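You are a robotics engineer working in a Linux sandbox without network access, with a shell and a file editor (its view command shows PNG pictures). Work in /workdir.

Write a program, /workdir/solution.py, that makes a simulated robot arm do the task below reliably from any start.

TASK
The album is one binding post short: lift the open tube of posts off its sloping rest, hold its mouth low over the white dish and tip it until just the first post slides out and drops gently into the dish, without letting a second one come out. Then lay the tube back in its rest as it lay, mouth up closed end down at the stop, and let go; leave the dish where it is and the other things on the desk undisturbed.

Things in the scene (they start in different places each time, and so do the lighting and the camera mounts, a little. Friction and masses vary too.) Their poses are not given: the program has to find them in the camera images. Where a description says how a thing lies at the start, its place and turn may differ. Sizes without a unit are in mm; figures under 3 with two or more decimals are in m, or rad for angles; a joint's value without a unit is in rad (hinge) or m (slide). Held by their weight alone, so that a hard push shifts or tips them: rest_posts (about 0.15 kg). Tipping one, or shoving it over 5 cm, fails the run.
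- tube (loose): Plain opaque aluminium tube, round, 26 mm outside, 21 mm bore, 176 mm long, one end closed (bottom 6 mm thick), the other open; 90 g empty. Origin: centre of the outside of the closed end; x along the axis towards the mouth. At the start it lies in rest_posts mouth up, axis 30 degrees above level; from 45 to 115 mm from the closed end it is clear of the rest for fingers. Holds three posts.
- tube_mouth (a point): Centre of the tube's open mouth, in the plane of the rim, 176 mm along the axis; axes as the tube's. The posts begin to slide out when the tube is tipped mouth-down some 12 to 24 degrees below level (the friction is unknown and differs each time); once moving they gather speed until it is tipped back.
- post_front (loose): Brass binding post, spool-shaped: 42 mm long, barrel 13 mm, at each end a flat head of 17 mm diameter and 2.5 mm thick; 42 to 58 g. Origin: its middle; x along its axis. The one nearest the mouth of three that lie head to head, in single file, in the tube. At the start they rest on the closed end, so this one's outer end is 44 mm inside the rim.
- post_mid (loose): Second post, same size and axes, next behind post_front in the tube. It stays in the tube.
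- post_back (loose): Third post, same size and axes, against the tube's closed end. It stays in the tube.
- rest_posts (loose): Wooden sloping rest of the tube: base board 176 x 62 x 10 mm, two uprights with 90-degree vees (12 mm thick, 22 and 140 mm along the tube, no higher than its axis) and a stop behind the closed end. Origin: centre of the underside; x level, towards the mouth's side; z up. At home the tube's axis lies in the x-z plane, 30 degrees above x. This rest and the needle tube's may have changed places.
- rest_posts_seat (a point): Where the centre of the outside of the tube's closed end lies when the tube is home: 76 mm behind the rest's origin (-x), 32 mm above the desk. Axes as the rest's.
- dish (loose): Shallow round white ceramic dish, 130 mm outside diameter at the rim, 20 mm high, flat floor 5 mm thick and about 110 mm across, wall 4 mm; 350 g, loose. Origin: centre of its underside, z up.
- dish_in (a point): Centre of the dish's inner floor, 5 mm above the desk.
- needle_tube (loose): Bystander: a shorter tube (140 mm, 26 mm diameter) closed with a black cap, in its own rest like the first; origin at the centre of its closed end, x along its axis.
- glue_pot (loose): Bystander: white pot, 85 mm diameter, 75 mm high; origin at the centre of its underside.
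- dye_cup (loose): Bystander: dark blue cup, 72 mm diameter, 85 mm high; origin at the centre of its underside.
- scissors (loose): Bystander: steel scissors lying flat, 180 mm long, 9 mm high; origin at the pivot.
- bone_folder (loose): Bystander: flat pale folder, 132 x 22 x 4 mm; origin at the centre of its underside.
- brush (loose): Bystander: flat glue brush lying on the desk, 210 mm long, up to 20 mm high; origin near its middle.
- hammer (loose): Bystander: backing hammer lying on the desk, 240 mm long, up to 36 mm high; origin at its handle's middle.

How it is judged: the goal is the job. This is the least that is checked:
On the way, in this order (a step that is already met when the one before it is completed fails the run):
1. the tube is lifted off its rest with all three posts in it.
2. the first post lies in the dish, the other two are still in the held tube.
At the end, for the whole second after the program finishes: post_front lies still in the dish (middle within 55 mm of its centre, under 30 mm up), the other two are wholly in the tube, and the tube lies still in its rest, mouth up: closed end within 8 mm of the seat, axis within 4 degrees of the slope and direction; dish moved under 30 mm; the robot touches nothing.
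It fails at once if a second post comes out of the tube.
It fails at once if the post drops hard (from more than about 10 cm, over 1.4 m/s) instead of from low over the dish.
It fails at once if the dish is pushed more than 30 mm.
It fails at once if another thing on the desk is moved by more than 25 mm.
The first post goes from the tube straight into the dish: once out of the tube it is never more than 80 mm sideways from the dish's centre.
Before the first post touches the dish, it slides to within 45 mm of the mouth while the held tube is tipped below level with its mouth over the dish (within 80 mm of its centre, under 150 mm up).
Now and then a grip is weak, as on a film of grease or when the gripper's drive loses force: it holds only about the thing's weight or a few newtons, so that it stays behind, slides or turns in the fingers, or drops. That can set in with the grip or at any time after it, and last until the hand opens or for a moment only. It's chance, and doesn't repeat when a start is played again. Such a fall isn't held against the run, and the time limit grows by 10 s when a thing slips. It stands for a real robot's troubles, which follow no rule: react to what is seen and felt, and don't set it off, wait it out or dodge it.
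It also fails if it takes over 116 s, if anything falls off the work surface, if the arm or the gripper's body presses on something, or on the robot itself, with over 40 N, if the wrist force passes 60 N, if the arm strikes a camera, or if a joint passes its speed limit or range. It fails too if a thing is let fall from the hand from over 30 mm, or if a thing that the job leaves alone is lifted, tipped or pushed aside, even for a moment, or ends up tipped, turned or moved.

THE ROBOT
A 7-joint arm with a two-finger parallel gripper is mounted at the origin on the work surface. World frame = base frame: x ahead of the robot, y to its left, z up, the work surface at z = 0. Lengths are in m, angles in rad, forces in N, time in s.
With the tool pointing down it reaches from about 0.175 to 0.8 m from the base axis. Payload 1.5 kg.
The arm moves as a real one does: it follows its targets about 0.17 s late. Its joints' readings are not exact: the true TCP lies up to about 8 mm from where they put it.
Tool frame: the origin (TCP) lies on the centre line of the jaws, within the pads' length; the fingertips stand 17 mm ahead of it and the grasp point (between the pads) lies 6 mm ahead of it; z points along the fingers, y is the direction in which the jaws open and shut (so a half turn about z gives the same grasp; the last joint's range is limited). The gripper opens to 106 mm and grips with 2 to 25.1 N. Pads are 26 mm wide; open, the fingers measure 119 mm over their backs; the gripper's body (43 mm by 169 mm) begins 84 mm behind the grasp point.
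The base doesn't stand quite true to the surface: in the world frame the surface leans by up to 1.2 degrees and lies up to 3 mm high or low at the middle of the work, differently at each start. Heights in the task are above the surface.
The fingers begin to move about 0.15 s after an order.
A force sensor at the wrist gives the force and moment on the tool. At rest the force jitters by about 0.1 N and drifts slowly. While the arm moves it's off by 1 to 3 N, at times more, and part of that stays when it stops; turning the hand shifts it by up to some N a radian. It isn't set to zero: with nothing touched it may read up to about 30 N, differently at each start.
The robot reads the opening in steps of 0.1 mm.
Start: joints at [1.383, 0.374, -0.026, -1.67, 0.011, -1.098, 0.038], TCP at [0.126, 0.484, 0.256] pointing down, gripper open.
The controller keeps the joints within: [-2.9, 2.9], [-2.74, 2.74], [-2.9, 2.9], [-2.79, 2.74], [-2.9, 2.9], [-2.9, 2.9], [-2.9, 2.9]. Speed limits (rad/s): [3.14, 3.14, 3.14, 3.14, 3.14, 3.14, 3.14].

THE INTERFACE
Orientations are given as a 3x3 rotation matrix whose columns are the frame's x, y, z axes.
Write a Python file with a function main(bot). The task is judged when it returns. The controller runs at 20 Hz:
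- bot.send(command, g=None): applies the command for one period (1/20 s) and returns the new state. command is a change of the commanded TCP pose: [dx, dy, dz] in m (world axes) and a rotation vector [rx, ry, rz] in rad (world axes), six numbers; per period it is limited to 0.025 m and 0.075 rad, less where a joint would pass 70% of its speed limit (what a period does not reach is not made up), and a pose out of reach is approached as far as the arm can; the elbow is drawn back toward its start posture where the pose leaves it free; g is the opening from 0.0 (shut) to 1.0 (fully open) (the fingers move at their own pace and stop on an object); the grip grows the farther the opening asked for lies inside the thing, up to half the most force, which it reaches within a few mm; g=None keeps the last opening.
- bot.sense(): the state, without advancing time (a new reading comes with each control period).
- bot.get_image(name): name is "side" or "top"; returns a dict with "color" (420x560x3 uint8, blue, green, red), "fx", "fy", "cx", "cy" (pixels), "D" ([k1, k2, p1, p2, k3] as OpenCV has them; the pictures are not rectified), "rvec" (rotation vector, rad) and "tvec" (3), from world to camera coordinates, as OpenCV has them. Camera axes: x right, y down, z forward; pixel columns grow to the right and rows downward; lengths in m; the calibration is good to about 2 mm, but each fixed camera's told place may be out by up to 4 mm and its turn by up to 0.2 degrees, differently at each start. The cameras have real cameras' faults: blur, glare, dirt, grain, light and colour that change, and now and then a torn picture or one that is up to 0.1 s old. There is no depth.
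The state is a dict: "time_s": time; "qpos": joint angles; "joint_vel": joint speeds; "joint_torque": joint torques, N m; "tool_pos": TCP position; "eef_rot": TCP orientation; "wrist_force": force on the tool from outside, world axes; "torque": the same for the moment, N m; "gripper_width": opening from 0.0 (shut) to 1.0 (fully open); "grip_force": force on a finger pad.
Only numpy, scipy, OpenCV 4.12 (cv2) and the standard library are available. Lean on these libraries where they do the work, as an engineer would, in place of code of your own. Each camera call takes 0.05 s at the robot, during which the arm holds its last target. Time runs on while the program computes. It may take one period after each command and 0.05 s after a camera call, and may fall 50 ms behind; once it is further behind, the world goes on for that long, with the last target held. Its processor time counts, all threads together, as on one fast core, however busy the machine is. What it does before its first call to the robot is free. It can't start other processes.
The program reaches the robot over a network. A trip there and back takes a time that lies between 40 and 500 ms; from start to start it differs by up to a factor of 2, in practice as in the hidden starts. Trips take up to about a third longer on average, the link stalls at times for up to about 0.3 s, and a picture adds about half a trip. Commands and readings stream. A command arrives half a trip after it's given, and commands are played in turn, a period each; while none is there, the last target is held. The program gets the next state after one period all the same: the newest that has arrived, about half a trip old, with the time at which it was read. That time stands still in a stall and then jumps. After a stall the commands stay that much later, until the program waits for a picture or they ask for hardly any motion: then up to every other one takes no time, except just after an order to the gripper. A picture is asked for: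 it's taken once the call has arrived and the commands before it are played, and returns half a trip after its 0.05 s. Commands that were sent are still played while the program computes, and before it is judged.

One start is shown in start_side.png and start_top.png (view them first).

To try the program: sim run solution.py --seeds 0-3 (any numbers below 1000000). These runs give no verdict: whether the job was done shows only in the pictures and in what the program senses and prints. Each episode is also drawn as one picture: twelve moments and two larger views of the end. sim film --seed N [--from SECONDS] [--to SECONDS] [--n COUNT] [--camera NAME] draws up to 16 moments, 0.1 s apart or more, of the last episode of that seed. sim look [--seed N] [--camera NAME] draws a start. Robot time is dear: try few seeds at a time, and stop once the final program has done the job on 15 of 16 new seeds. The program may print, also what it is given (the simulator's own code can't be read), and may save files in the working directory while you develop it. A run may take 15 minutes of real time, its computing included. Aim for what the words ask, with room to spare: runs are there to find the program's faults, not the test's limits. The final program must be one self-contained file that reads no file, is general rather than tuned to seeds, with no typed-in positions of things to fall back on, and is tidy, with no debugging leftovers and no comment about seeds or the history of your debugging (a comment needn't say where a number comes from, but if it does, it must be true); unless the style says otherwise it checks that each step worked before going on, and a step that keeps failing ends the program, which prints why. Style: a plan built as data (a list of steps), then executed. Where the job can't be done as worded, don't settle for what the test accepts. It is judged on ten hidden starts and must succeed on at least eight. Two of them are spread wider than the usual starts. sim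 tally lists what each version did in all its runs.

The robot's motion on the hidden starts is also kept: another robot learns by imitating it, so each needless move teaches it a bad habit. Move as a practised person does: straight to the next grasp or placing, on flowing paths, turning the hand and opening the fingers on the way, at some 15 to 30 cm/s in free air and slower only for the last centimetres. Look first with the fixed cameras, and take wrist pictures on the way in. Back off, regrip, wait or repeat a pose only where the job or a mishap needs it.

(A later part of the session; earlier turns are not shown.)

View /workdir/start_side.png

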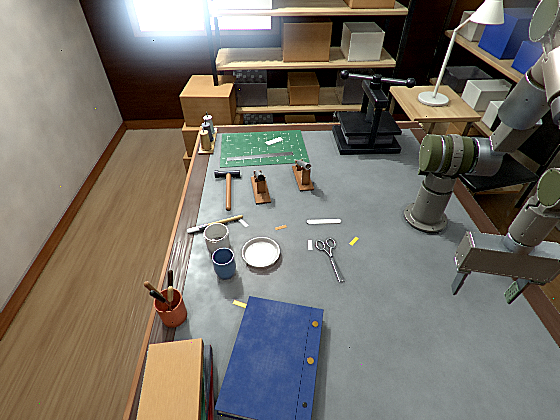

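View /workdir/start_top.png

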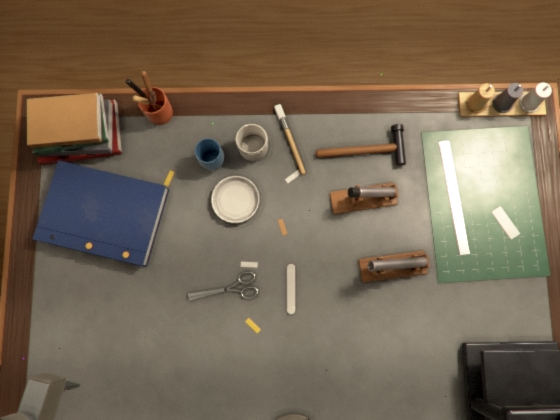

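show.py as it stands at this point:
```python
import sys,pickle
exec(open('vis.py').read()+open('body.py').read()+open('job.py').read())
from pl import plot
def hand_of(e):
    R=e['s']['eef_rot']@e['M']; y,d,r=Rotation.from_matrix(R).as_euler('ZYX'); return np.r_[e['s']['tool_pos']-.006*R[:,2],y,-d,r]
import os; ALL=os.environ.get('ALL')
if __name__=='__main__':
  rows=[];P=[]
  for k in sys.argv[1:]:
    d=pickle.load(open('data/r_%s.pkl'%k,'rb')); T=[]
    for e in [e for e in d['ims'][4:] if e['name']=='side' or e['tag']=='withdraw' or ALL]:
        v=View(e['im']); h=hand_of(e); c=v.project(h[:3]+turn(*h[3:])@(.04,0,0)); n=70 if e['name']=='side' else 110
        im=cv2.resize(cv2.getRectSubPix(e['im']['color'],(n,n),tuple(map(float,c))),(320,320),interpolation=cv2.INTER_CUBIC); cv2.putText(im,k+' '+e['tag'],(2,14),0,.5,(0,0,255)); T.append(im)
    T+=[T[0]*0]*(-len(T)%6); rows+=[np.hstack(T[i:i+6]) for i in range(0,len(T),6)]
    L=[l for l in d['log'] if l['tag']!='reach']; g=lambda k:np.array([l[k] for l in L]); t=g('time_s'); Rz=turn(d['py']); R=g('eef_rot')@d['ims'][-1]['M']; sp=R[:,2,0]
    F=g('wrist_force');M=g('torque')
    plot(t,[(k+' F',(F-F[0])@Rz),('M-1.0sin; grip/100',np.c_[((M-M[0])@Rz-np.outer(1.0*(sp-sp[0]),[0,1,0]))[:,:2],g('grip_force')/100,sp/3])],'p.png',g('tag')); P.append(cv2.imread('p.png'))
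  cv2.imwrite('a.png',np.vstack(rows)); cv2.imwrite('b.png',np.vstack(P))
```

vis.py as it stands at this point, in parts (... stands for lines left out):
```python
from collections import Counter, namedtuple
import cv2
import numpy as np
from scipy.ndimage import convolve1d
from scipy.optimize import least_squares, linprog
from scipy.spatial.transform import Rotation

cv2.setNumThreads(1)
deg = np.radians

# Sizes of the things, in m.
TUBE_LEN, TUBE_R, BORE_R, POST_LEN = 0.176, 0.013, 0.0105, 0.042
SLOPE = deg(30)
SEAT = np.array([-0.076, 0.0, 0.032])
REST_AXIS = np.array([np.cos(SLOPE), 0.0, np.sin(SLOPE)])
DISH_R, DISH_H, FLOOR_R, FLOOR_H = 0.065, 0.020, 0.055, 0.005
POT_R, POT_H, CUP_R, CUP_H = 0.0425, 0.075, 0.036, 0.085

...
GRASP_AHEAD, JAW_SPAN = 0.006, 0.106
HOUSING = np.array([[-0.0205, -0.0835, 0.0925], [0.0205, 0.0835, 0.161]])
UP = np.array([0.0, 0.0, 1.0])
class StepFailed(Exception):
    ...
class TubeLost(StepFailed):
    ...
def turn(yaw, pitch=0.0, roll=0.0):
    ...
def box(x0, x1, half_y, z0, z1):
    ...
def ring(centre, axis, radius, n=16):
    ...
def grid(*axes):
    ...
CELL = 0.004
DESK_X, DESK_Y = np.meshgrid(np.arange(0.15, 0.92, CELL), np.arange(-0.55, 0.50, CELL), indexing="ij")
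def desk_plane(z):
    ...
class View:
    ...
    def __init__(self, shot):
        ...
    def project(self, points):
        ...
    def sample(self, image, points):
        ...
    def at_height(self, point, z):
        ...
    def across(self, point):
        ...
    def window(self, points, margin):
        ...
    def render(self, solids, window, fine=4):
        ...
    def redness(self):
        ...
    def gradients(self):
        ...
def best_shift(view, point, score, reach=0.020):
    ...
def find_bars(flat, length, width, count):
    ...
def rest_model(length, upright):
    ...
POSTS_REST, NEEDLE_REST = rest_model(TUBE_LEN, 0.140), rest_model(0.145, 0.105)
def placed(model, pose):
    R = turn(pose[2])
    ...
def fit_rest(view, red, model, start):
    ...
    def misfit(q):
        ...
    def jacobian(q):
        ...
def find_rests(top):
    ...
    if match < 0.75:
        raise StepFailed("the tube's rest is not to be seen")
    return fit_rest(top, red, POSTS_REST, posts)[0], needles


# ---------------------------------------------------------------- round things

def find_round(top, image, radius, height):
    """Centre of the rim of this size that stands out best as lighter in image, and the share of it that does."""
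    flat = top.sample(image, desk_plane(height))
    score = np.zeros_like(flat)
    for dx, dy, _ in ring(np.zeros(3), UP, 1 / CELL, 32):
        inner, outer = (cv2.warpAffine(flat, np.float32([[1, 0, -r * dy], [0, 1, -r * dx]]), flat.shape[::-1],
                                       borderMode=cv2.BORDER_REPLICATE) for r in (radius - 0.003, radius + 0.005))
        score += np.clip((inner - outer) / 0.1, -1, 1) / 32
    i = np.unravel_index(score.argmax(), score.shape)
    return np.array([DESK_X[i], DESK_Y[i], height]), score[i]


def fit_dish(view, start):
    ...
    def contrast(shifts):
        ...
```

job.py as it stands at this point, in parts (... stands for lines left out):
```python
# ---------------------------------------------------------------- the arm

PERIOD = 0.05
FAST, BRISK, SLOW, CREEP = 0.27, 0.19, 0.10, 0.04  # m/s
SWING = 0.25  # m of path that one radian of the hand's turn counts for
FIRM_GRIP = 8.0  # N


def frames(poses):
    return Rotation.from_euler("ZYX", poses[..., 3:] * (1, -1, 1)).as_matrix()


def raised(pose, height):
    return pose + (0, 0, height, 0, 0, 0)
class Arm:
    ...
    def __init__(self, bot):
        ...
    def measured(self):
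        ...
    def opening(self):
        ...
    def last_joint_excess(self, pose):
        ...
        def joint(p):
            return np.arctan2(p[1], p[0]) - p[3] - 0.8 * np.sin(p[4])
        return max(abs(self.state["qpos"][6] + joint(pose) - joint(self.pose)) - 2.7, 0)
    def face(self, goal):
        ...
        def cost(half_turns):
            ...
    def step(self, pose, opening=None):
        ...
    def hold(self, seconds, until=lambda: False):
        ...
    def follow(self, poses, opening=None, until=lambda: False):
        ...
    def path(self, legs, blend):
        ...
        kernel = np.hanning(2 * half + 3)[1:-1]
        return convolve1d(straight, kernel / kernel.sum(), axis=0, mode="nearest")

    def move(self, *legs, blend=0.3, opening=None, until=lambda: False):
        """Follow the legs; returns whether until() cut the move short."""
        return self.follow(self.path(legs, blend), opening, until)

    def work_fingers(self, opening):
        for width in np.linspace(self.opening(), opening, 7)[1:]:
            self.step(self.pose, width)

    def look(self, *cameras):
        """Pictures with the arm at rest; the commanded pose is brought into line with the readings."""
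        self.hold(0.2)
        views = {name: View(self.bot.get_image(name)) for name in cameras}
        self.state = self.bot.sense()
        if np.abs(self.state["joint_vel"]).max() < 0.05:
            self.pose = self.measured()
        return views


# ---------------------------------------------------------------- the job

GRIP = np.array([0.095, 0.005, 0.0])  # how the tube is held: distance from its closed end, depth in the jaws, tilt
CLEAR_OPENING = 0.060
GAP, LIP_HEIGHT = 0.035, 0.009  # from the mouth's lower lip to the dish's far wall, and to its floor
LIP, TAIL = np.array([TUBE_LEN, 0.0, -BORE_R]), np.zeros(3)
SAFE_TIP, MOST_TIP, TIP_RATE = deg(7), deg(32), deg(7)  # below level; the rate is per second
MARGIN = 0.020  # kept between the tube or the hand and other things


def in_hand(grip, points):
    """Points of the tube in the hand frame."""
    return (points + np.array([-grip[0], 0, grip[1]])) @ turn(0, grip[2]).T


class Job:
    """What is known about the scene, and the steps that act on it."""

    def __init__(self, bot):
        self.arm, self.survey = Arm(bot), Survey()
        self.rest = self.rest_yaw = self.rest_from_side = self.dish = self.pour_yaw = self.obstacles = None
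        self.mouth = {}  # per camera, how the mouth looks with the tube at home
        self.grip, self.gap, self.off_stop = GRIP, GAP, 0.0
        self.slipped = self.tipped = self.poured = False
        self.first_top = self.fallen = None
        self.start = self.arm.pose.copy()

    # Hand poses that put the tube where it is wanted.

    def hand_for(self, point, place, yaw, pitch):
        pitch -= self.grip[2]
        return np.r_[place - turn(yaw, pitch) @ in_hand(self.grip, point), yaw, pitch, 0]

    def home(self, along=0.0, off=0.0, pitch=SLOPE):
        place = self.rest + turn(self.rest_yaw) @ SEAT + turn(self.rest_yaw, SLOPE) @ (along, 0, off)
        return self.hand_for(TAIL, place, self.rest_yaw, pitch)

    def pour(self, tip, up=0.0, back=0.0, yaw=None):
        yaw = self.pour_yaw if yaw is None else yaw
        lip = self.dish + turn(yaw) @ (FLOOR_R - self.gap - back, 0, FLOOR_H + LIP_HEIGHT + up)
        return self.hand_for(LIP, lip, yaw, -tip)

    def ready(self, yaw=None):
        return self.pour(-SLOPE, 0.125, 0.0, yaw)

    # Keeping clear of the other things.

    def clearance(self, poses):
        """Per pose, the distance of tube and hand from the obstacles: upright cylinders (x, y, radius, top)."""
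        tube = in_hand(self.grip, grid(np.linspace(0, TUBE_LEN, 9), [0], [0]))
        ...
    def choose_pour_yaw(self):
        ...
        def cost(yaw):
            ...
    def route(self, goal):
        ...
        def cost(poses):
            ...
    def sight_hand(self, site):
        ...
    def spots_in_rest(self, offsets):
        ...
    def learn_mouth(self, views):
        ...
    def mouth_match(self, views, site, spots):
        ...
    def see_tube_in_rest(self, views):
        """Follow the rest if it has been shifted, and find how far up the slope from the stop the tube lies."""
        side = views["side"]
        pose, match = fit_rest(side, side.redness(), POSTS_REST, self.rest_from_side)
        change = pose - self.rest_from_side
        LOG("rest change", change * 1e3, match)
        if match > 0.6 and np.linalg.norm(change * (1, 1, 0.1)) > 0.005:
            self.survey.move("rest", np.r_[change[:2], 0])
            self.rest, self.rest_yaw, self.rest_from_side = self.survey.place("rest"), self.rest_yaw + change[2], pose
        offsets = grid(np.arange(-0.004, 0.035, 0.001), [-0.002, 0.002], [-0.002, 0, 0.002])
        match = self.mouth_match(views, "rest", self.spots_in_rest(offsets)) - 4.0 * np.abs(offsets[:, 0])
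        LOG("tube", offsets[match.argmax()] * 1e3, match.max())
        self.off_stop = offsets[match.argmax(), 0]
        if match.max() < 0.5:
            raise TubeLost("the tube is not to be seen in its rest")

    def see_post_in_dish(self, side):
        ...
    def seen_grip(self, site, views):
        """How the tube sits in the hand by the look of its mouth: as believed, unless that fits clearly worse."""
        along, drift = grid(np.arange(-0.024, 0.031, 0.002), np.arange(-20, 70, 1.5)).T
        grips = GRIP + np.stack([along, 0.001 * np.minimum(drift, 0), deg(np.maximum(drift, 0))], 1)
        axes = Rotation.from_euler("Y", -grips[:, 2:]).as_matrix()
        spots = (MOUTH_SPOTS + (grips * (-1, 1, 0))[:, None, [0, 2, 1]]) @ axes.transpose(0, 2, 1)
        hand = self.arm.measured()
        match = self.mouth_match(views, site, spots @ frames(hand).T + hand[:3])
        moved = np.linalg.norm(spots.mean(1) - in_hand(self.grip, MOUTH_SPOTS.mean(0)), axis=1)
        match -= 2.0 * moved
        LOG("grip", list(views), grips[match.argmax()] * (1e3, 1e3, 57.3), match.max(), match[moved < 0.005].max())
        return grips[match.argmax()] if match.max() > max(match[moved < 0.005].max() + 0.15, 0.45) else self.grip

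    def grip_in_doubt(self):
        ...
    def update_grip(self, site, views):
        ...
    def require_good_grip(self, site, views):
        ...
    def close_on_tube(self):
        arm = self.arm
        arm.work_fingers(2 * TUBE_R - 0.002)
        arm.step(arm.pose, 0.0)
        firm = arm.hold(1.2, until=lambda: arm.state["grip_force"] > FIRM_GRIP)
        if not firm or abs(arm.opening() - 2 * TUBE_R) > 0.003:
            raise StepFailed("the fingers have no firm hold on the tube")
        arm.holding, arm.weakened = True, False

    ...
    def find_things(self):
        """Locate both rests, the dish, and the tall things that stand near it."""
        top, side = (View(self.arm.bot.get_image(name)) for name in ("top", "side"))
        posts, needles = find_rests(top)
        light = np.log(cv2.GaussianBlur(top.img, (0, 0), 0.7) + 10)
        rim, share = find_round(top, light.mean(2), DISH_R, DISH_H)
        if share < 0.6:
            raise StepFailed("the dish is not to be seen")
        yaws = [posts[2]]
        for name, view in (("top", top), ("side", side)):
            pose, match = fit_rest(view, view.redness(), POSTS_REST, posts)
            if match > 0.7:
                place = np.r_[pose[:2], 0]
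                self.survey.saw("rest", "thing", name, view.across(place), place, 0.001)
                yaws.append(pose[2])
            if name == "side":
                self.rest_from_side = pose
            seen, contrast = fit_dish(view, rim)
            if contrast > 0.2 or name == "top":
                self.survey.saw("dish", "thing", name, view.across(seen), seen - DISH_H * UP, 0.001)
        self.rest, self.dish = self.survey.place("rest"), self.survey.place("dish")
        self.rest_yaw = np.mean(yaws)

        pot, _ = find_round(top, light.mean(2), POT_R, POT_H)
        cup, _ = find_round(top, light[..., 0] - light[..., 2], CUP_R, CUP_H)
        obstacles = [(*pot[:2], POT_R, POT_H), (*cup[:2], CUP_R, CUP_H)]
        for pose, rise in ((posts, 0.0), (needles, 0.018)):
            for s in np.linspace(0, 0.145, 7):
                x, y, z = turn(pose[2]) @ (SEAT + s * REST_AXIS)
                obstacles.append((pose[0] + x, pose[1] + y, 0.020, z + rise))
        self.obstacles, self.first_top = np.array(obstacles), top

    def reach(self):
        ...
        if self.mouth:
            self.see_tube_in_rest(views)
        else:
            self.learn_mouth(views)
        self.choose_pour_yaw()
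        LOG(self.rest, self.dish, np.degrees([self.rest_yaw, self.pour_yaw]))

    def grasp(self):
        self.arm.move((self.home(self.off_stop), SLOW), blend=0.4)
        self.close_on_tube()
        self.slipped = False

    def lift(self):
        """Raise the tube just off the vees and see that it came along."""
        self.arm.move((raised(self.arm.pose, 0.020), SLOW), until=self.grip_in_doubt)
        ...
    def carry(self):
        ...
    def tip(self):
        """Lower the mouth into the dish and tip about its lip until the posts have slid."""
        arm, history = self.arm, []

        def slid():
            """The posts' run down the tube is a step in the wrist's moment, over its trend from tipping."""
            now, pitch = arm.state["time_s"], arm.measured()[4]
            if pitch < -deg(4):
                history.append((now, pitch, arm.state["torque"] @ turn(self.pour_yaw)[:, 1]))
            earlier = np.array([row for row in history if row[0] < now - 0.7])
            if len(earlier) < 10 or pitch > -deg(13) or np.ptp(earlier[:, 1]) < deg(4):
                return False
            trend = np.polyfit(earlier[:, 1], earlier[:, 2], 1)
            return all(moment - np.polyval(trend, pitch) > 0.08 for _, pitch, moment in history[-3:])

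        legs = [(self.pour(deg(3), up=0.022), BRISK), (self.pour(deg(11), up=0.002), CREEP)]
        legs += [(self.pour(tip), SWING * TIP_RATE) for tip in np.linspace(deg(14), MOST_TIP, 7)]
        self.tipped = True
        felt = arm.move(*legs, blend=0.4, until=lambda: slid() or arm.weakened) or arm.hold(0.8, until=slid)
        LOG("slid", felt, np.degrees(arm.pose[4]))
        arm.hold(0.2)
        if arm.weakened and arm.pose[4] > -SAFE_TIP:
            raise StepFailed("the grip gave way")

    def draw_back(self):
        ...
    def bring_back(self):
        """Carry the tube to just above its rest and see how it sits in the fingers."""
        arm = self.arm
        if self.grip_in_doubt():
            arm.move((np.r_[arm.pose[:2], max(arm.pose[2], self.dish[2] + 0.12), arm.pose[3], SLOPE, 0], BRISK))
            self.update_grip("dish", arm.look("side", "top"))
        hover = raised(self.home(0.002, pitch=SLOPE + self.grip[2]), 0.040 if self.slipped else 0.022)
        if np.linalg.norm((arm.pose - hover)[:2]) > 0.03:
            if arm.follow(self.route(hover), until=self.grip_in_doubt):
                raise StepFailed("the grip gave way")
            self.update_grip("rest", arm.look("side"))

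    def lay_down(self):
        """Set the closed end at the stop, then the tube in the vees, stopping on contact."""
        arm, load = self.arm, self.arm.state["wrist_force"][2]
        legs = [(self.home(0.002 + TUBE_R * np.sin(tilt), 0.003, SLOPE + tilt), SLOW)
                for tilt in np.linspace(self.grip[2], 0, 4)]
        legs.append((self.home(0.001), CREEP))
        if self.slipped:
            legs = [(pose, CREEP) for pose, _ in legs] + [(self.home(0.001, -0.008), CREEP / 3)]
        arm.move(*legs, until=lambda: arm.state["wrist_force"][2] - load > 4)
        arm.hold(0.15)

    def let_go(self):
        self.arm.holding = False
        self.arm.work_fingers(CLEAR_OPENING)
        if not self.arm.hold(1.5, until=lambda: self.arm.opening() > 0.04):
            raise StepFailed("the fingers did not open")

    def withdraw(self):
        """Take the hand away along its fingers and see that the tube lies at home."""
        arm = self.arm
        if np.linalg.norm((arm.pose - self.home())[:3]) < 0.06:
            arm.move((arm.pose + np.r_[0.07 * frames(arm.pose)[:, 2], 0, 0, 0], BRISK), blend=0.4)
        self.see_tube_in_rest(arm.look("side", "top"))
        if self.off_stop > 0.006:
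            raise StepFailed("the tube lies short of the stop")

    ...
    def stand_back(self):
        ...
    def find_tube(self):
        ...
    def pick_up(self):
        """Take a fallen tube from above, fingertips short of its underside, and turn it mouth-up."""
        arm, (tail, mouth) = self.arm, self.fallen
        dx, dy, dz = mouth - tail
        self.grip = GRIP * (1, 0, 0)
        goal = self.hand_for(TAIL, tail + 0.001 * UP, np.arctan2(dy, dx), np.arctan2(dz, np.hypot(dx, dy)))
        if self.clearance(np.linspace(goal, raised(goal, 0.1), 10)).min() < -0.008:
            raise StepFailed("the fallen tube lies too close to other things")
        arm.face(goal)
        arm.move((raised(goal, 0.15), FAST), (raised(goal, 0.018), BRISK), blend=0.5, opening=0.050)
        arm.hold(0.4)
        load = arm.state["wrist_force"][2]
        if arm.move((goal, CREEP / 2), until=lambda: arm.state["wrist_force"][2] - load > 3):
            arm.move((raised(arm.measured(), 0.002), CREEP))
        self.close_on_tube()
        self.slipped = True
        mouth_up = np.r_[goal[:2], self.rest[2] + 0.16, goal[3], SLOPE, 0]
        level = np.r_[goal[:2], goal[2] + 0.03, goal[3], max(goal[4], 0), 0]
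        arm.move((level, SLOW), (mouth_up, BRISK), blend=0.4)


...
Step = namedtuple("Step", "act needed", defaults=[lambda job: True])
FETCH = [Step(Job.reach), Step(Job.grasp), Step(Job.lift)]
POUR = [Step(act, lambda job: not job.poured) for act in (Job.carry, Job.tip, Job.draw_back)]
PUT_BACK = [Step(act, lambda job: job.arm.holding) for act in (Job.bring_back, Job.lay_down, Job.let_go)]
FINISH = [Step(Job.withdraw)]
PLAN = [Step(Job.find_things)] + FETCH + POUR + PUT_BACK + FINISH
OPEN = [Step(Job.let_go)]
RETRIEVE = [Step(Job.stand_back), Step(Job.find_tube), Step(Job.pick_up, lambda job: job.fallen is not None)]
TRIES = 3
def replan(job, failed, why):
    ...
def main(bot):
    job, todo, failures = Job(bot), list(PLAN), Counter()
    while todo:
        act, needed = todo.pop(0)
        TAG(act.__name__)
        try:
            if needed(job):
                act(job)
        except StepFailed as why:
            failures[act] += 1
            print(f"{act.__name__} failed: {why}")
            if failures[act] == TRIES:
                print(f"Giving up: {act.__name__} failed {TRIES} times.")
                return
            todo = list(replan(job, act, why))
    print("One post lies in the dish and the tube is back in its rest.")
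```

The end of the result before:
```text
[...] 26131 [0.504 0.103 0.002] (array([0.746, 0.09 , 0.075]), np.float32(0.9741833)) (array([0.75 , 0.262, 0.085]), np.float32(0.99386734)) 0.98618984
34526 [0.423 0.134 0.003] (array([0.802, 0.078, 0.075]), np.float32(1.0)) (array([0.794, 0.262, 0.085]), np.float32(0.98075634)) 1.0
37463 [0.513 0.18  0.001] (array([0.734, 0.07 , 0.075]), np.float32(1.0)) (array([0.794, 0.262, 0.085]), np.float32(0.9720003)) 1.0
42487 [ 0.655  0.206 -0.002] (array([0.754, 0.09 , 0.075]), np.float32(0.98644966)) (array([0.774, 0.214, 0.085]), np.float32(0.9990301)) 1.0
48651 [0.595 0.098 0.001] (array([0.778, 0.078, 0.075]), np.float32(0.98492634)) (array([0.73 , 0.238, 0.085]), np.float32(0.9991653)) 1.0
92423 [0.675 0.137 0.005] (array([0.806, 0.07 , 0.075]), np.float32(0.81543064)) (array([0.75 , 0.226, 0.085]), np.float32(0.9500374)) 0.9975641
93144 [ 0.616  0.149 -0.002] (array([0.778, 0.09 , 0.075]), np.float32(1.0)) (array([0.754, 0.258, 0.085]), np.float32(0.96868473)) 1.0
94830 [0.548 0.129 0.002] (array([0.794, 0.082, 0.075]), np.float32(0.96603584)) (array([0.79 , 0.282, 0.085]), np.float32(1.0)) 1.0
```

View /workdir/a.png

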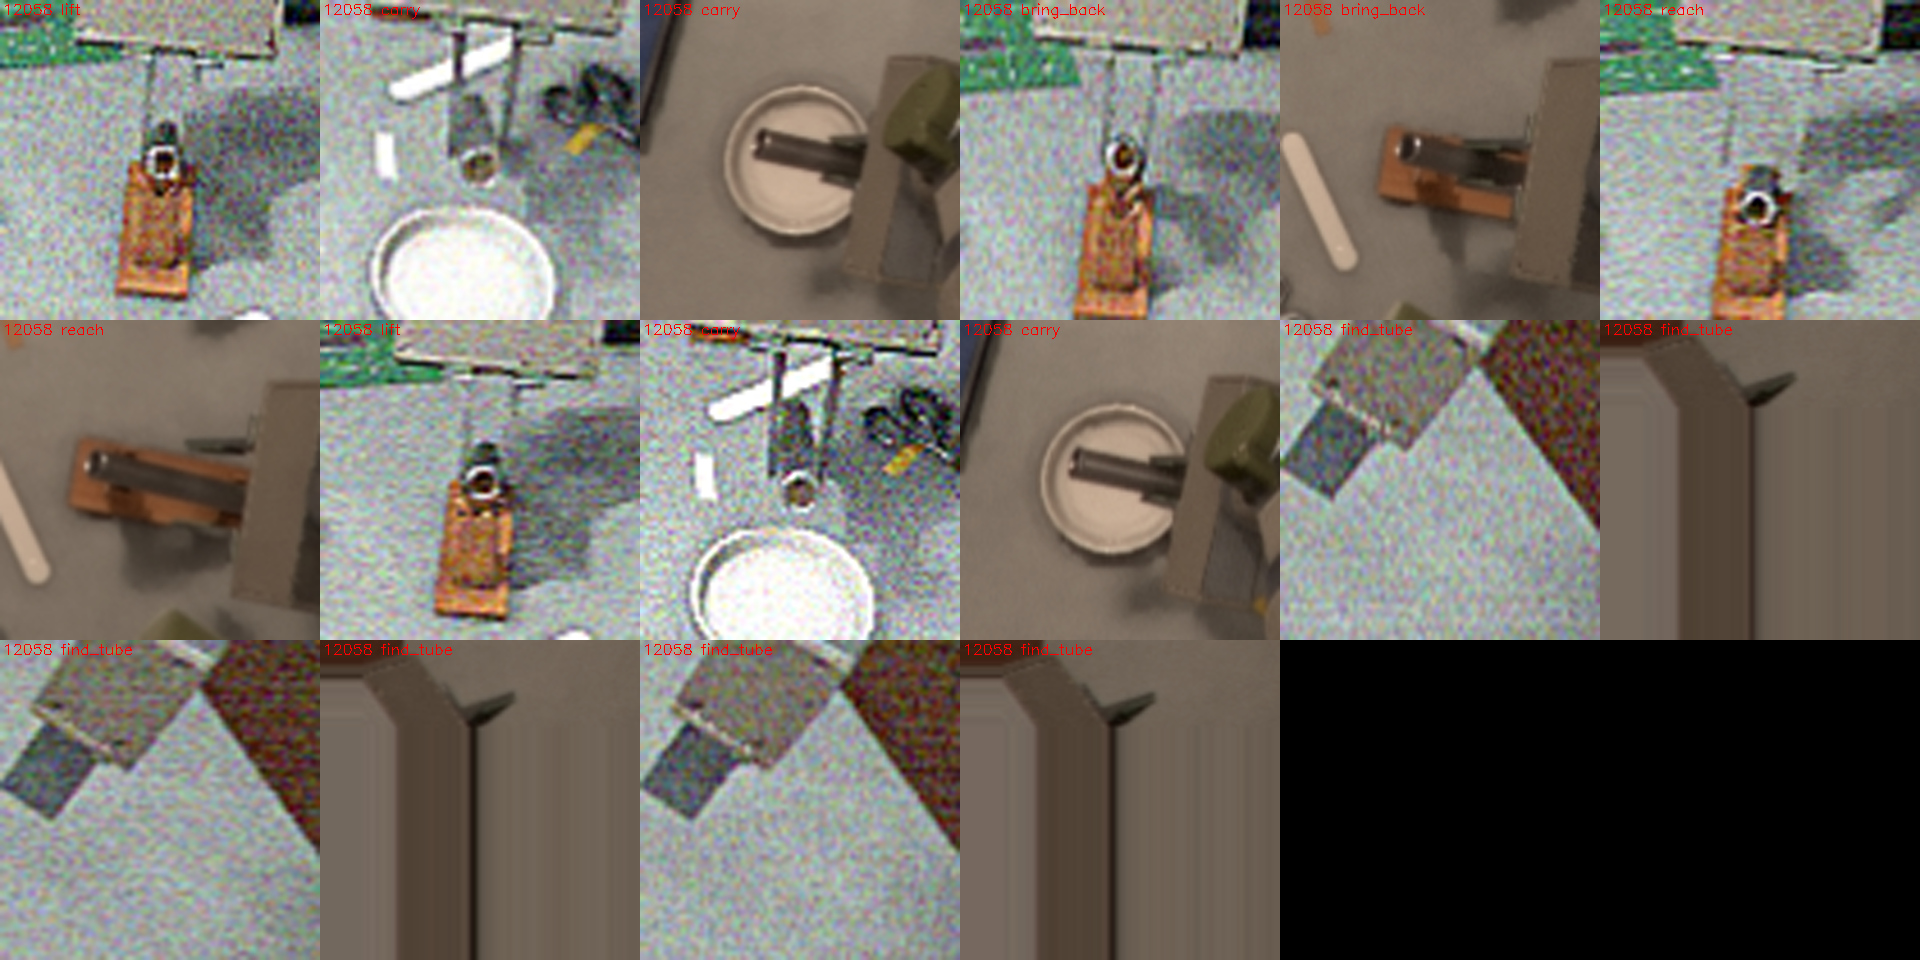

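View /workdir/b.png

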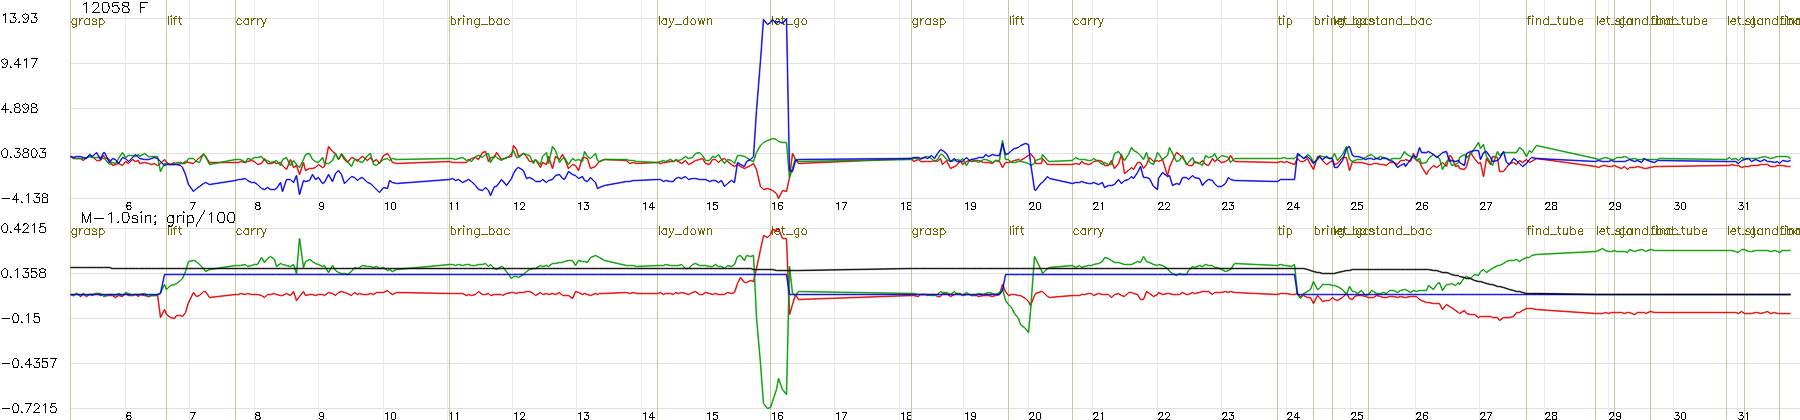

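```bash
cd /workdir; cat > t17.py <<'E'
from show import *
import glob
np.set_printoptions(precision=3,suppress=True,linewidth=200)
P=[];Q=[]
for f in sorted(glob.glob('data/r_*')):
    d=pickle.load(open(f,'rb'))
    for l in d['log'][::3]:
        if np.abs(l['joint_vel']).max()<.3: P.append(hand_of(dict(s=l,M=d['ims'][-1]['M'])));Q.append(l['qpos'])
    L=d['log']; print(f[7:12],d['rest'],round(d['ry'],2),np.min([l['qpos'] for l in L],0),np.max([l['qpos'] for l in L],0))
P=np.array(P);Q=np.array(Q); R=frames(P)
for L in np.arange(.2,.7,.05):
    w=P[:,:3]+L*R[:,:,2]; e=Q[:,6]-(np.arctan2(w[:,1],w[:,0])-P[:,3]); print(round(L,2),e.mean().round(2),e.std().round(3),e.min().round(2),e.max().round(2))
az=np.arctan2(P[:,1],P[:,0]); r=np.hypot(P[:,0],P[:,1]); s=np.sin(P[:,4])*np.sin(P[:,3]-az); y=Q[:,6]-(az-P[:,3])
for A in(np.c_[s/r,1+0*s],np.c_[s/r**2,1+0*s],np.c_[s,s/r,1+0*s]):
    c=np.linalg.lstsq(A,y,rcond=None)[0]; e=y-A@c; print(c,e.std(),e.min(),e.max())
E
python3 t17.py
```

```text
04584 [ 0.582 -0.081  0.009] 1.44 [-0.573  0.177 -0.295 -2.112 -0.184 -1.152 -2.088] [ 1.383  0.816  0.295 -1.449  0.765 -0.506  0.038]
05471 [ 0.662 -0.069  0.006] 1.57 [-0.494  0.197 -0.231 -1.971 -0.245 -1.293 -1.995] [ 1.383  0.924  0.448 -1.15   0.512 -0.663  0.038]
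08559 [ 0.669 -0.14   0.002] 1.47 [-0.612  0.192 -0.224 -1.996 -0.309 -1.356 -1.971] [ 1.383  0.959  0.384 -1.063  0.51  -0.719  0.038]
12058 [ 0.409 -0.119  0.007] 1.37 [-0.672  0.052 -0.452 -2.203 -0.098 -1.114 -2.458] [ 1.384  0.631  0.323 -1.677  0.858 -0.508  0.038]
14457 [ 0.544 -0.199  0.001] 1.36 [-0.78   0.113 -0.347 -2.104 -0.226 -1.271 -2.184] [ 1.383  0.855  0.283 -1.386  0.593 -0.653  0.038]
17128 [ 0.652 -0.144  0.001] 1.61 [-0.604  0.184 -0.24  -2.    -0.294 -1.449 -2.075] [ 1.383  0.969  0.382 -1.016  0.499 -0.696  0.038]
17407 [ 0.484 -0.122  0.004] 1.69 [-0.625  0.104 -0.371 -2.109 -0.268 -1.321 -2.43 ] [ 1.384  0.806  0.196 -1.529  0.566 -0.558  0.038]
19006 [ 0.413 -0.107 -0.   ] 1.37 [-0.708  0.055 -0.445 -2.199 -0.202 -1.115 -2.449] [ 1.383  0.919  0.294 -1.467  0.7   -0.694  0.038]
19411 [ 0.634 -0.144  0.004] 1.73 [-0.585  0.183 -0.418 -2.111 -0.175 -1.443 -2.177] [ 1.383  0.966  0.364 -1.043  0.599 -0.452  0.038]
21079 [ 0.668 -0.089  0.   ] 1.63 [-0.521  0.208 -0.426 -1.97  -0.259 -1.409 -2.029] [ 1.384  0.966  0.372 -1.045  0.489 -0.508  0.038]
21901 [ 0.603 -0.082  0.002] 1.68 [-0.525  0.194 -0.485 -2.009 -0.219 -1.304 -2.253] [ 1.384  0.871  0.301 -1.254  0.505 -0.473  0.038]
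22183 [ 0.581 -0.237  0.003] 1.76 [-0.723  0.125 -0.313 -2.073 -0.235 -1.57  -2.339] [ 1.384  0.973  0.357 -0.991  0.495 -0.833  0.038]
23592 [ 0.553 -0.2    0.006] 1.58 [-0.723  0.122 -0.349 -2.095 -0.231 -1.371 -2.286] [ 1.383  0.868  0.469 -1.251  0.535 -0.559  0.038]
26131 [ 0.463 -0.073  0.004] 1.38 [-0.598  0.098 -0.357 -2.133 -0.25  -1.122 -2.316] [ 1.384  0.811  0.165 -1.677  0.696 -0.589  0.038]
34526 [ 0.646 -0.207  0.002] 1.46 [-0.684  0.168 -0.36  -2.097 -0.174 -1.399 -2.114] [ 1.384  0.983  0.371 -0.998  0.672 -0.483  0.038]
37463 [ 0.543 -0.196  0.005] 1.58 [-0.728  0.118 -0.332 -2.1   -0.268 -1.354 -2.301] [ 1.383  0.875  0.293 -1.301  0.546 -0.648  0.038]
42487 [ 0.547 -0.219  0.003] 1.51 [-0.701 -0.016 -0.35  -2.216 -0.141 -1.338 -2.278] [ 1.384  0.861  0.481 -1.297  0.552 -0.799  0.198]
48651 [ 0.549 -0.223  0.002] 1.41 [-0.792  0.112 -0.353 -2.113 -0.271 -1.299 -2.214] [ 1.384  0.927  0.303 -1.319  0.568 -0.753  0.038]
92423 [ 0.569 -0.159  0.005] 1.45 [-0.695  0.136 -0.304 -2.074 -0.366 -1.289 -2.174] [ 1.383  1.048  0.297 -1.113  0.57  -0.8    0.038]
93144 [ 0.536 -0.223  0.001] 1.63 [-0.745  0.108 -0.35  -2.112 -0.318 -1.393 -2.352] [ 1.384  0.963  0.359 -1.259  0.532 -0.805  0.038]
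94830 [ 0.501 -0.254  0.003] 1.36 [-0.856  0.063 -0.443 -2.152 -0.269 -1.335 -2.298] [ 1.383  0.871  0.265 -1.391  0.602 -0.673  0.038]
0.2 -0.07 0.212 -0.82 0.35
0.25 -0.05 0.188 -0.77 0.3
0.3 -0.03 0.166 -0.71 0.26
0.35 -0.02 0.145 -0.64 0.21
0.4 -0.0 0.127 -0.58 0.2
0.45 0.01 0.112 -0.51 0.2
0.5 0.03 0.101 -0.45 0.2
0.55 0.04 0.094 -0.38 0.22
0.6 0.05 0.093 -0.31 0.24
0.65 0.07 0.098 -0.24 0.26
[-0.506  0.052] 0.11003768922032581 -0.6321103929283123 0.2142654833064188
[-0.269  0.038] 0.08820933203794945 -0.5458246273089211 0.17285493868188648
[ 1.217 -1.163  0.031] 0.0864969135504416 -0.5228019539250414 0.1708252655680783
```

```bash
cd /workdir; python3 - <<'E'
def rep(s,a,b):
    assert a in s,a
    return s.replace(a,b)
s=open('vis.py').read()
s=rep(s,'''def find_round(top, image, radius, height):
    """Centre of the rim of this size that stands out best as lighter in image, and the share of it that does."""''','''def find_round(top, image, radius, height, away_from=None):
    """Centre of the rim of this size that stands out best as lighter in image, and the share of it that does."""''')
s=rep(s,'''/ 32
    i =''','''/ 32
    if away_from is not None:
        score[np.hypot(DESK_X - away_from[0], DESK_Y - away_from[1]) < DISH_R + radius / 2] = -1
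    i =''')
s='''"""Tip one binding post out of its tube into the dish, then lay the tube back in its rest.

Once the posts slide they are too quick to be stopped by feedback over the link. So the mouth is held just above
the dish's floor and a little less than one post's length from its far wall: the first post runs out until the
wall stops it, and it holds the others back. The tube is then tipped back and drawn off that post.
"""
'''+s
s=rep(s,"TUBE_LEN, TUBE_R, BORE_R, POST_LEN = 0.176, 0.013, 0.0105, 0.042","TUBE_LEN, TUBE_R, BORE_R = 0.176, 0.013, 0.0105")
s=rep(s,"0.161]])\nUP","0.161]])  # opposite corners of the gripper's body\nUP")
open('vis.py','w').write(s)
s=open('job.py').read()
s=rep(s,"POT_R, POT_H)\n        cup","POT_R, POT_H, away_from=rim)\n        cup")
s=rep(s,"CUP_R, CUP_H)\n        obst","CUP_R, CUP_H, away_from=rim)\n        obst")
s=rep(s,'''            return np.arctan2(p[1], p[0]) - p[3] - 0.8 * np.sin(p[4])
''','''            x, y, _ = p[:3] + 0.6 * frames(p)[:, 2]
            return np.arctan2(y, x) - p[3]
''')
s=rep(s,"- 2.7, 0)","- LAST_JOINT, 0)")
s=rep(s,"FIRM_GRIP = 8.0  # N\n","FIRM_GRIP = 8.0  # N\nLAST_JOINT = 2.6  # rad\n")
s=rep(s,'''    def work_fingers''','''    def contact(self, force):
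        """A test for the hand being pushed up by force more than it is now, in two readings running."""
        load, felt = self.state["wrist_force"][2], [False]

        def touching():
            felt.append(self.state["wrist_force"][2] - load > force)
            return all(felt[-2:])
        return touching

    def work_fingers''')
s=rep(s,'''        self.hold(0.2)
        views''','''        self.hold(0.25)
        views''')
s=rep(s,'''        if np.abs(self.state["joint_vel"]).max() < 0.05:
            self.pose = self.measured()
''','''        self.hold(1.0, until=lambda: np.abs(self.state["joint_vel"]).max() < 0.05)
        self.pose = self.measured()
''')
s=rep(s,"GAP, LIP_HEIGHT = 0.035","GAP, LIP_HEIGHT = 0.032")
s=rep(s,'''        LOG("grip", list(views), grips[match.argmax()] * (1e3, 1e3, 57.3), match.max(), match[moved < 0.005].max())
        return grips[match.argmax()] if match.max() > max(match[moved < 0.005].max() + 0.15, 0.45) else self.grip
''','''        as_believed = match[moved < (0.005 if site == "rest" else 0.008)].max()
        LOG("grip", list(views), grips[match.argmax()] * (1e3, 1e3, 57.3), match.max(), as_believed)
        return grips[match.argmax()] if match.max() > max(as_believed + 0.15, 0.45) else self.grip
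''')
s=rep(s,'''        along, drift = grid(''','''        # A loose tube slides along its axis, and either sinks (drift < 0, in mm) or swings mouth-up (in degrees).
        along, drift = grid(''')
s=rep(s,'''        axes = Rotation.from_euler("Y", -grips[:, 2:]).as_matrix()
        spots = (MOUTH_SPOTS + (grips * (-1, 1, 0))[:, None, [0, 2, 1]]) @ axes.transpose(0, 2, 1)
''','''        axes = Rotation.from_euler("Y", -grips[:, 2:]).as_matrix()
        tails = np.stack([-grips[:, 0], 0 * along, grips[:, 1]], 1)
        spots = (MOUTH_SPOTS + tails[:, None]) @ axes.transpose(0, 2, 1)
''')
s=rep(s,'''        self.off_stop = offsets[match.argmax(), 0]
        if match.max() < 0.5:
            raise TubeLost("the tube is not to be seen in its rest")
''','''        if match.max() < 0.53:
            raise TubeLost("the tube is not to be seen in its rest")
        along = offsets[match.argmax(), 0]
        self.off_stop = along if along > 0.0045 else 0.0
''')
s=rep(s,"if self.off_stop > 0.006:","if self.off_stop:")
s=rep(s,'''        felt = arm.move(*legs, blend=0.4, until=lambda: slid() or arm.weakened) or arm.hold(0.8, until=slid)
        LOG("slid", felt, np.degrees(arm.pose[4]))
''','''        if not arm.move(*legs, blend=0.4, until=lambda: slid() or arm.weakened):
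            arm.hold(0.8, until=slid)
        LOG("slid", np.degrees(arm.pose[4]))
''')
s=rep(s,'''arm, load = self.arm, self.arm.state["wrist_force"][2]''',"arm = self.arm")
s=rep(s,'''until=lambda: arm.state["wrist_force"][2] - load > 4)''',"until=arm.contact(4.0))")
s=rep(s,'''        load = arm.state["wrist_force"][2]
        if arm.move((goal, CREEP / 2), until=lambda: arm.state["wrist_force"][2] - load > 3):''','''        if arm.move((goal, CREEP / 2), until=arm.contact(3.0)):''')
s=rep(s,'''    def ready(self, yaw=None):
''','''    def ready(self, yaw=None):
        """Over the dish, with the mouth still pointing up."""
''')
s=rep(s,'''up=0.0, back=0.0, yaw=None):
''','''up=0.0, back=0.0, yaw=None):
        """The tube tipped below level, its lip in the dish at the pouring place, or up and back from there."""
''')
s=rep(s,'''off=0.0, pitch=SLOPE):
''','''off=0.0, pitch=SLOPE):
        """The tube's closed end at the seat, or along the slope and off it from there."""
''')
s=rep(s,'''    def grasp(self):
''','''    def grasp(self):
        """Come down astride the tube and close the fingers on it."""
''')
s=rep(s,'''    def let_go(self):
''','''    def let_go(self):
        """Open the fingers wide enough to clear the tube."""
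''')
a=s.index("        self.rest = self.rest_yaw"); b=s.index("    # Hand poses that")
s=s[:a]+'''        self.start = self.arm.pose.copy()
        self.rest = self.dish = self.rest_yaw = self.pour_yaw = self.obstacles = None  # in the arm's readings
        self.first_top = self.rest_from_side = None  # what the cameras showed at first
        self.mouth = {}  # per camera, how the mouth looks with the tube at home
        self.grip, self.gap = GRIP, GAP
        self.off_stop = 0.0  # how far up the slope from the stop the tube lies
        self.fallen = None  # both ends of the tube, if it lies somewhere else
        self.slipped = self.tipped = self.poured = False

'''+s[b:]
s=rep(s,"One post lies in the dish and","The post lies in the dish and")
open('job.py','w').write(s)
E
cat > build.sh <<'E'
cat vis.py body.py job.py dev.py > ex.py
cat vis.py body.py job.py | grep -vE '^\s*(LOG|TAG)\(' > solution.py
E
sh build.sh; python3 -c "import solution"; awk 'length>120' solution.py; wc -l solution.py
(cat ex.py; echo "WEAK=('tip',0,8,0.027)") > exa.py; (cat ex.py; echo "LAST_JOINT=2.15") > exb.py
sim run exa.py --seeds 21 | grep -vE "printed|1 run|(rest|dish) (side|top)";  sim run exb.py --seeds 11
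```

```text
963 solution.py
seed 21: ran (49.63 s, 1.51 s of it while the program computed)
  peaks (forces smoothed over 0.04 s; joint_speed as a share of its limit): {'wrist_N': 14.18, 'joint_speed': 0.54}
    reach [ 0.409 -0.119  0.007] [0.425 0.247 0.005] [78.343 78.343]
    lift grip ['side'] [91.   4.5  0. ] 0.78 0.78
    carry grip ['side', 'top'] [97.  5.  1.] 0.66 0.66
    carry [0.423 0.244 0.003]
    tip slid 23.41
    tip failed: the grip gave way
    bring_back failed: the tube has left the fingers
    find_tube rest change [-2.824 -1.808 -0.407] 0.83
    find_tube tube [19.  2.  0.] 0.41
    find_tube [array([0.399, 0.112, 0.046]), array([0.444, 0.283, 0.021])]
    bring_back grip ['side', 'top'] [87.  0.  0.] 0.83 0.71
    reach rest change [-0.841  1.173 -1.734] 0.93
    reach tube [1. 2. 0.] 0.87
    reach [ 0.41  -0.119  0.006] [0.423 0.244 0.003] [78.343 78.343]
    lift grip ['side'] [95.   4.5  0. ] 0.81 0.81
    carry [(1, 18.3)]
    carry grip ['side', 'top'] [97.  5.  1.] 0.63 0.63
    carry [0.423 0.243 0.003]
    tip slid -24.79
    draw_back [(7, 0.6), (3, 15.9), (1, 21.6), (2, 12.7), (18, 15.2)]
    bring_back grip ['side'] [105.    4.5   0. ] 0.82 0.82
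    withdraw rest change [-0.849  0.73   4.6  ] 0.91
    withdraw tube [1. 2. 0.] 0.9
    The post lies in the dish and the tube is back in its rest.
    rec 12058
seed 21 drawn, picture: /workdir/pics/film_49_21.png
seed 11: ran (25.09 s, 0.9 s of it while the program computed)
  peaks (forces smoothed over 0.04 s; joint_speed as a share of its limit): {'wrist_N': 2.91, 'joint_speed': 0.29}
  printed:
    reach rest side [ 4.705 -3.519  3.934] 0.74
    reach rest top [-5.273 -7.538  0.668] 0.37
    reach [ 0.411 -0.107 -0.001] [ 0.565  0.169 -0.002] [78.452 83.452]
    lift grip ['side'] [99.  3.  0.] 0.81 0.81
    carry dish side [ 4.227 -2.67   2.739] 0.68
    carry dish top [-4.385 -3.459 -1.141] 0.48
    carry grip ['side', 'top'] [101.    4.5   0. ] 0.7 0.7
    carry [ 0.565  0.167 -0.003]
    tip slid -21.98
    draw_back [(14, 0.5), (38, 12.1)]
    bring_back grip ['side'] [99.   4.5  0. ] 0.73 0.73
    withdraw rest change [-1.154  0.202  0.422] 0.94
    withdraw tube [0. 2. 0.] 0.84
    The post lies in the dish and the tube is back in its rest.
    rec 19006
seed 11 drawn, picture: /workdir/pics/film_50_11.png
1 run
```

```bash
cd /workdir; cat > t18.py <<'E'
from show import *
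import glob
T=[]
for f in sorted(glob.glob('data/r_*')):
    d=pickle.load(open(f,'rb')); S=Survey(); S.rows=d['rows']; sh=S.shift('dish','side'); dish=d['dish']+sh; o=[]
    E=[e for e in d['ims'] if e['name']=='side']
    for e in [E[0]]+[e for e in E if e['tag']=='carry'][-1:]+[e for e in E if e['tag']=='draw_back'][-1:]:
        v=View(e['im']); rim=ring(dish+DISH_H*UP,UP,DISH_R-.003,32); w=v.window(rim,2); ins=v.render([(rim,1)],w)>.5
        h=hand_of(e); mouth=v.project(h[:3]+frames(h)@(.081,0,.004)+sh); r_=[]
        for sg,th in((.6,.08),(.8,.05),(.8,.04),(1.,.04)):
            b,g,r=cv2.split(cv2.GaussianBlur(v.img[w],(0,0),sg)); y=(.7*r+.3*g-b)/(r+g+b+30); n,lab=cv2.connectedComponents(np.uint8(ins&(y-np.median(y[ins])>th)))
            P=[np.argwhere(lab==i)[:,::-1]+(w[1].start,w[0].start) for i in range(1,n)]
            r_.append(max([0]+[len(p) for p in P if np.linalg.norm(p-mouth,axis=1).min()>4]))
        o.append(r_)
        if e['tag']=='draw_back': T.append(cv2.resize(v.img[w],(300,240),interpolation=2).clip(0,255))
    print(f[7:12],*o)
T+=[T[0]*0]*(-len(T)%6); cv2.imwrite('a.png',np.vstack([np.hstack(T[i:i+6]) for i in range(0,len(T),6)]))
E
python3 t18.py
```

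View /workdir/a.png

```text
04584 [0, 0, 0, 0] [0, 0, 0, 0] [49, 49, 50, 57]
05471 [0, 0, 0, 0] [0, 0, 0, 0] [36, 39, 41, 43]
08559 [0, 0, 0, 0] [0, 0, 2, 0] [40, 43, 51, 55]
12058 [1, 0, 1, 0] [1, 0, 1, 0] [18, 30, 37, 34]
14457 [0, 0, 0, 0] [0, 0, 0, 0] [40, 46, 51, 52]
17128 [0, 0, 2, 0] [0, 0, 5, 3] [33, 40, 42, 44]
17407 [0, 0, 0, 0] [0, 0, 0, 0] [30, 38, 41, 42]
19006 [0, 0, 0, 0] [0, 0, 0, 0] [38, 50, 53, 57]
19411 [0, 0, 0, 0] [0, 0, 0, 0] [46, 56, 57, 58]
21079 [0, 0, 0, 0] [0, 0, 0, 0] [36, 40, 42, 45]
21901 [0, 0, 0, 0] [0, 0, 0, 0] [31, 35, 37, 39]
22183 [0, 0, 0, 0] [0, 0, 0, 0] [0, 0, 0, 0]
23592 [0, 0, 0, 0] [0, 0, 0, 0] [25, 34, 38, 41]
26131 [6, 8, 12, 9] [8, 8, 12, 8] [37, 43, 43, 44]
34526 [0, 0, 0, 0] [0, 0, 0, 0] [35, 39, 42, 43]
37463 [0, 0, 0, 0] [0, 0, 0, 0] [32, 38, 41, 43]
42487 [0, 0, 11, 4]
48651 [0, 0, 0, 0] [0, 0, 0, 0] [32, 39, 41, 43]
92423 [0, 0, 0, 0] [0, 0, 0, 0] [44, 53, 56, 59]
93144 [0, 0, 0, 0] [0, 0, 0, 0] [40, 47, 48, 50]
94830 [0, 0, 0, 0] [0, 0, 0, 0] [37, 43, 44, 48]
[ WARN:0@0.791] global loadsave.cpp:1063 imwrite_ Unsupported depth image for selected encoder is fallbacked to CV_8U.
```

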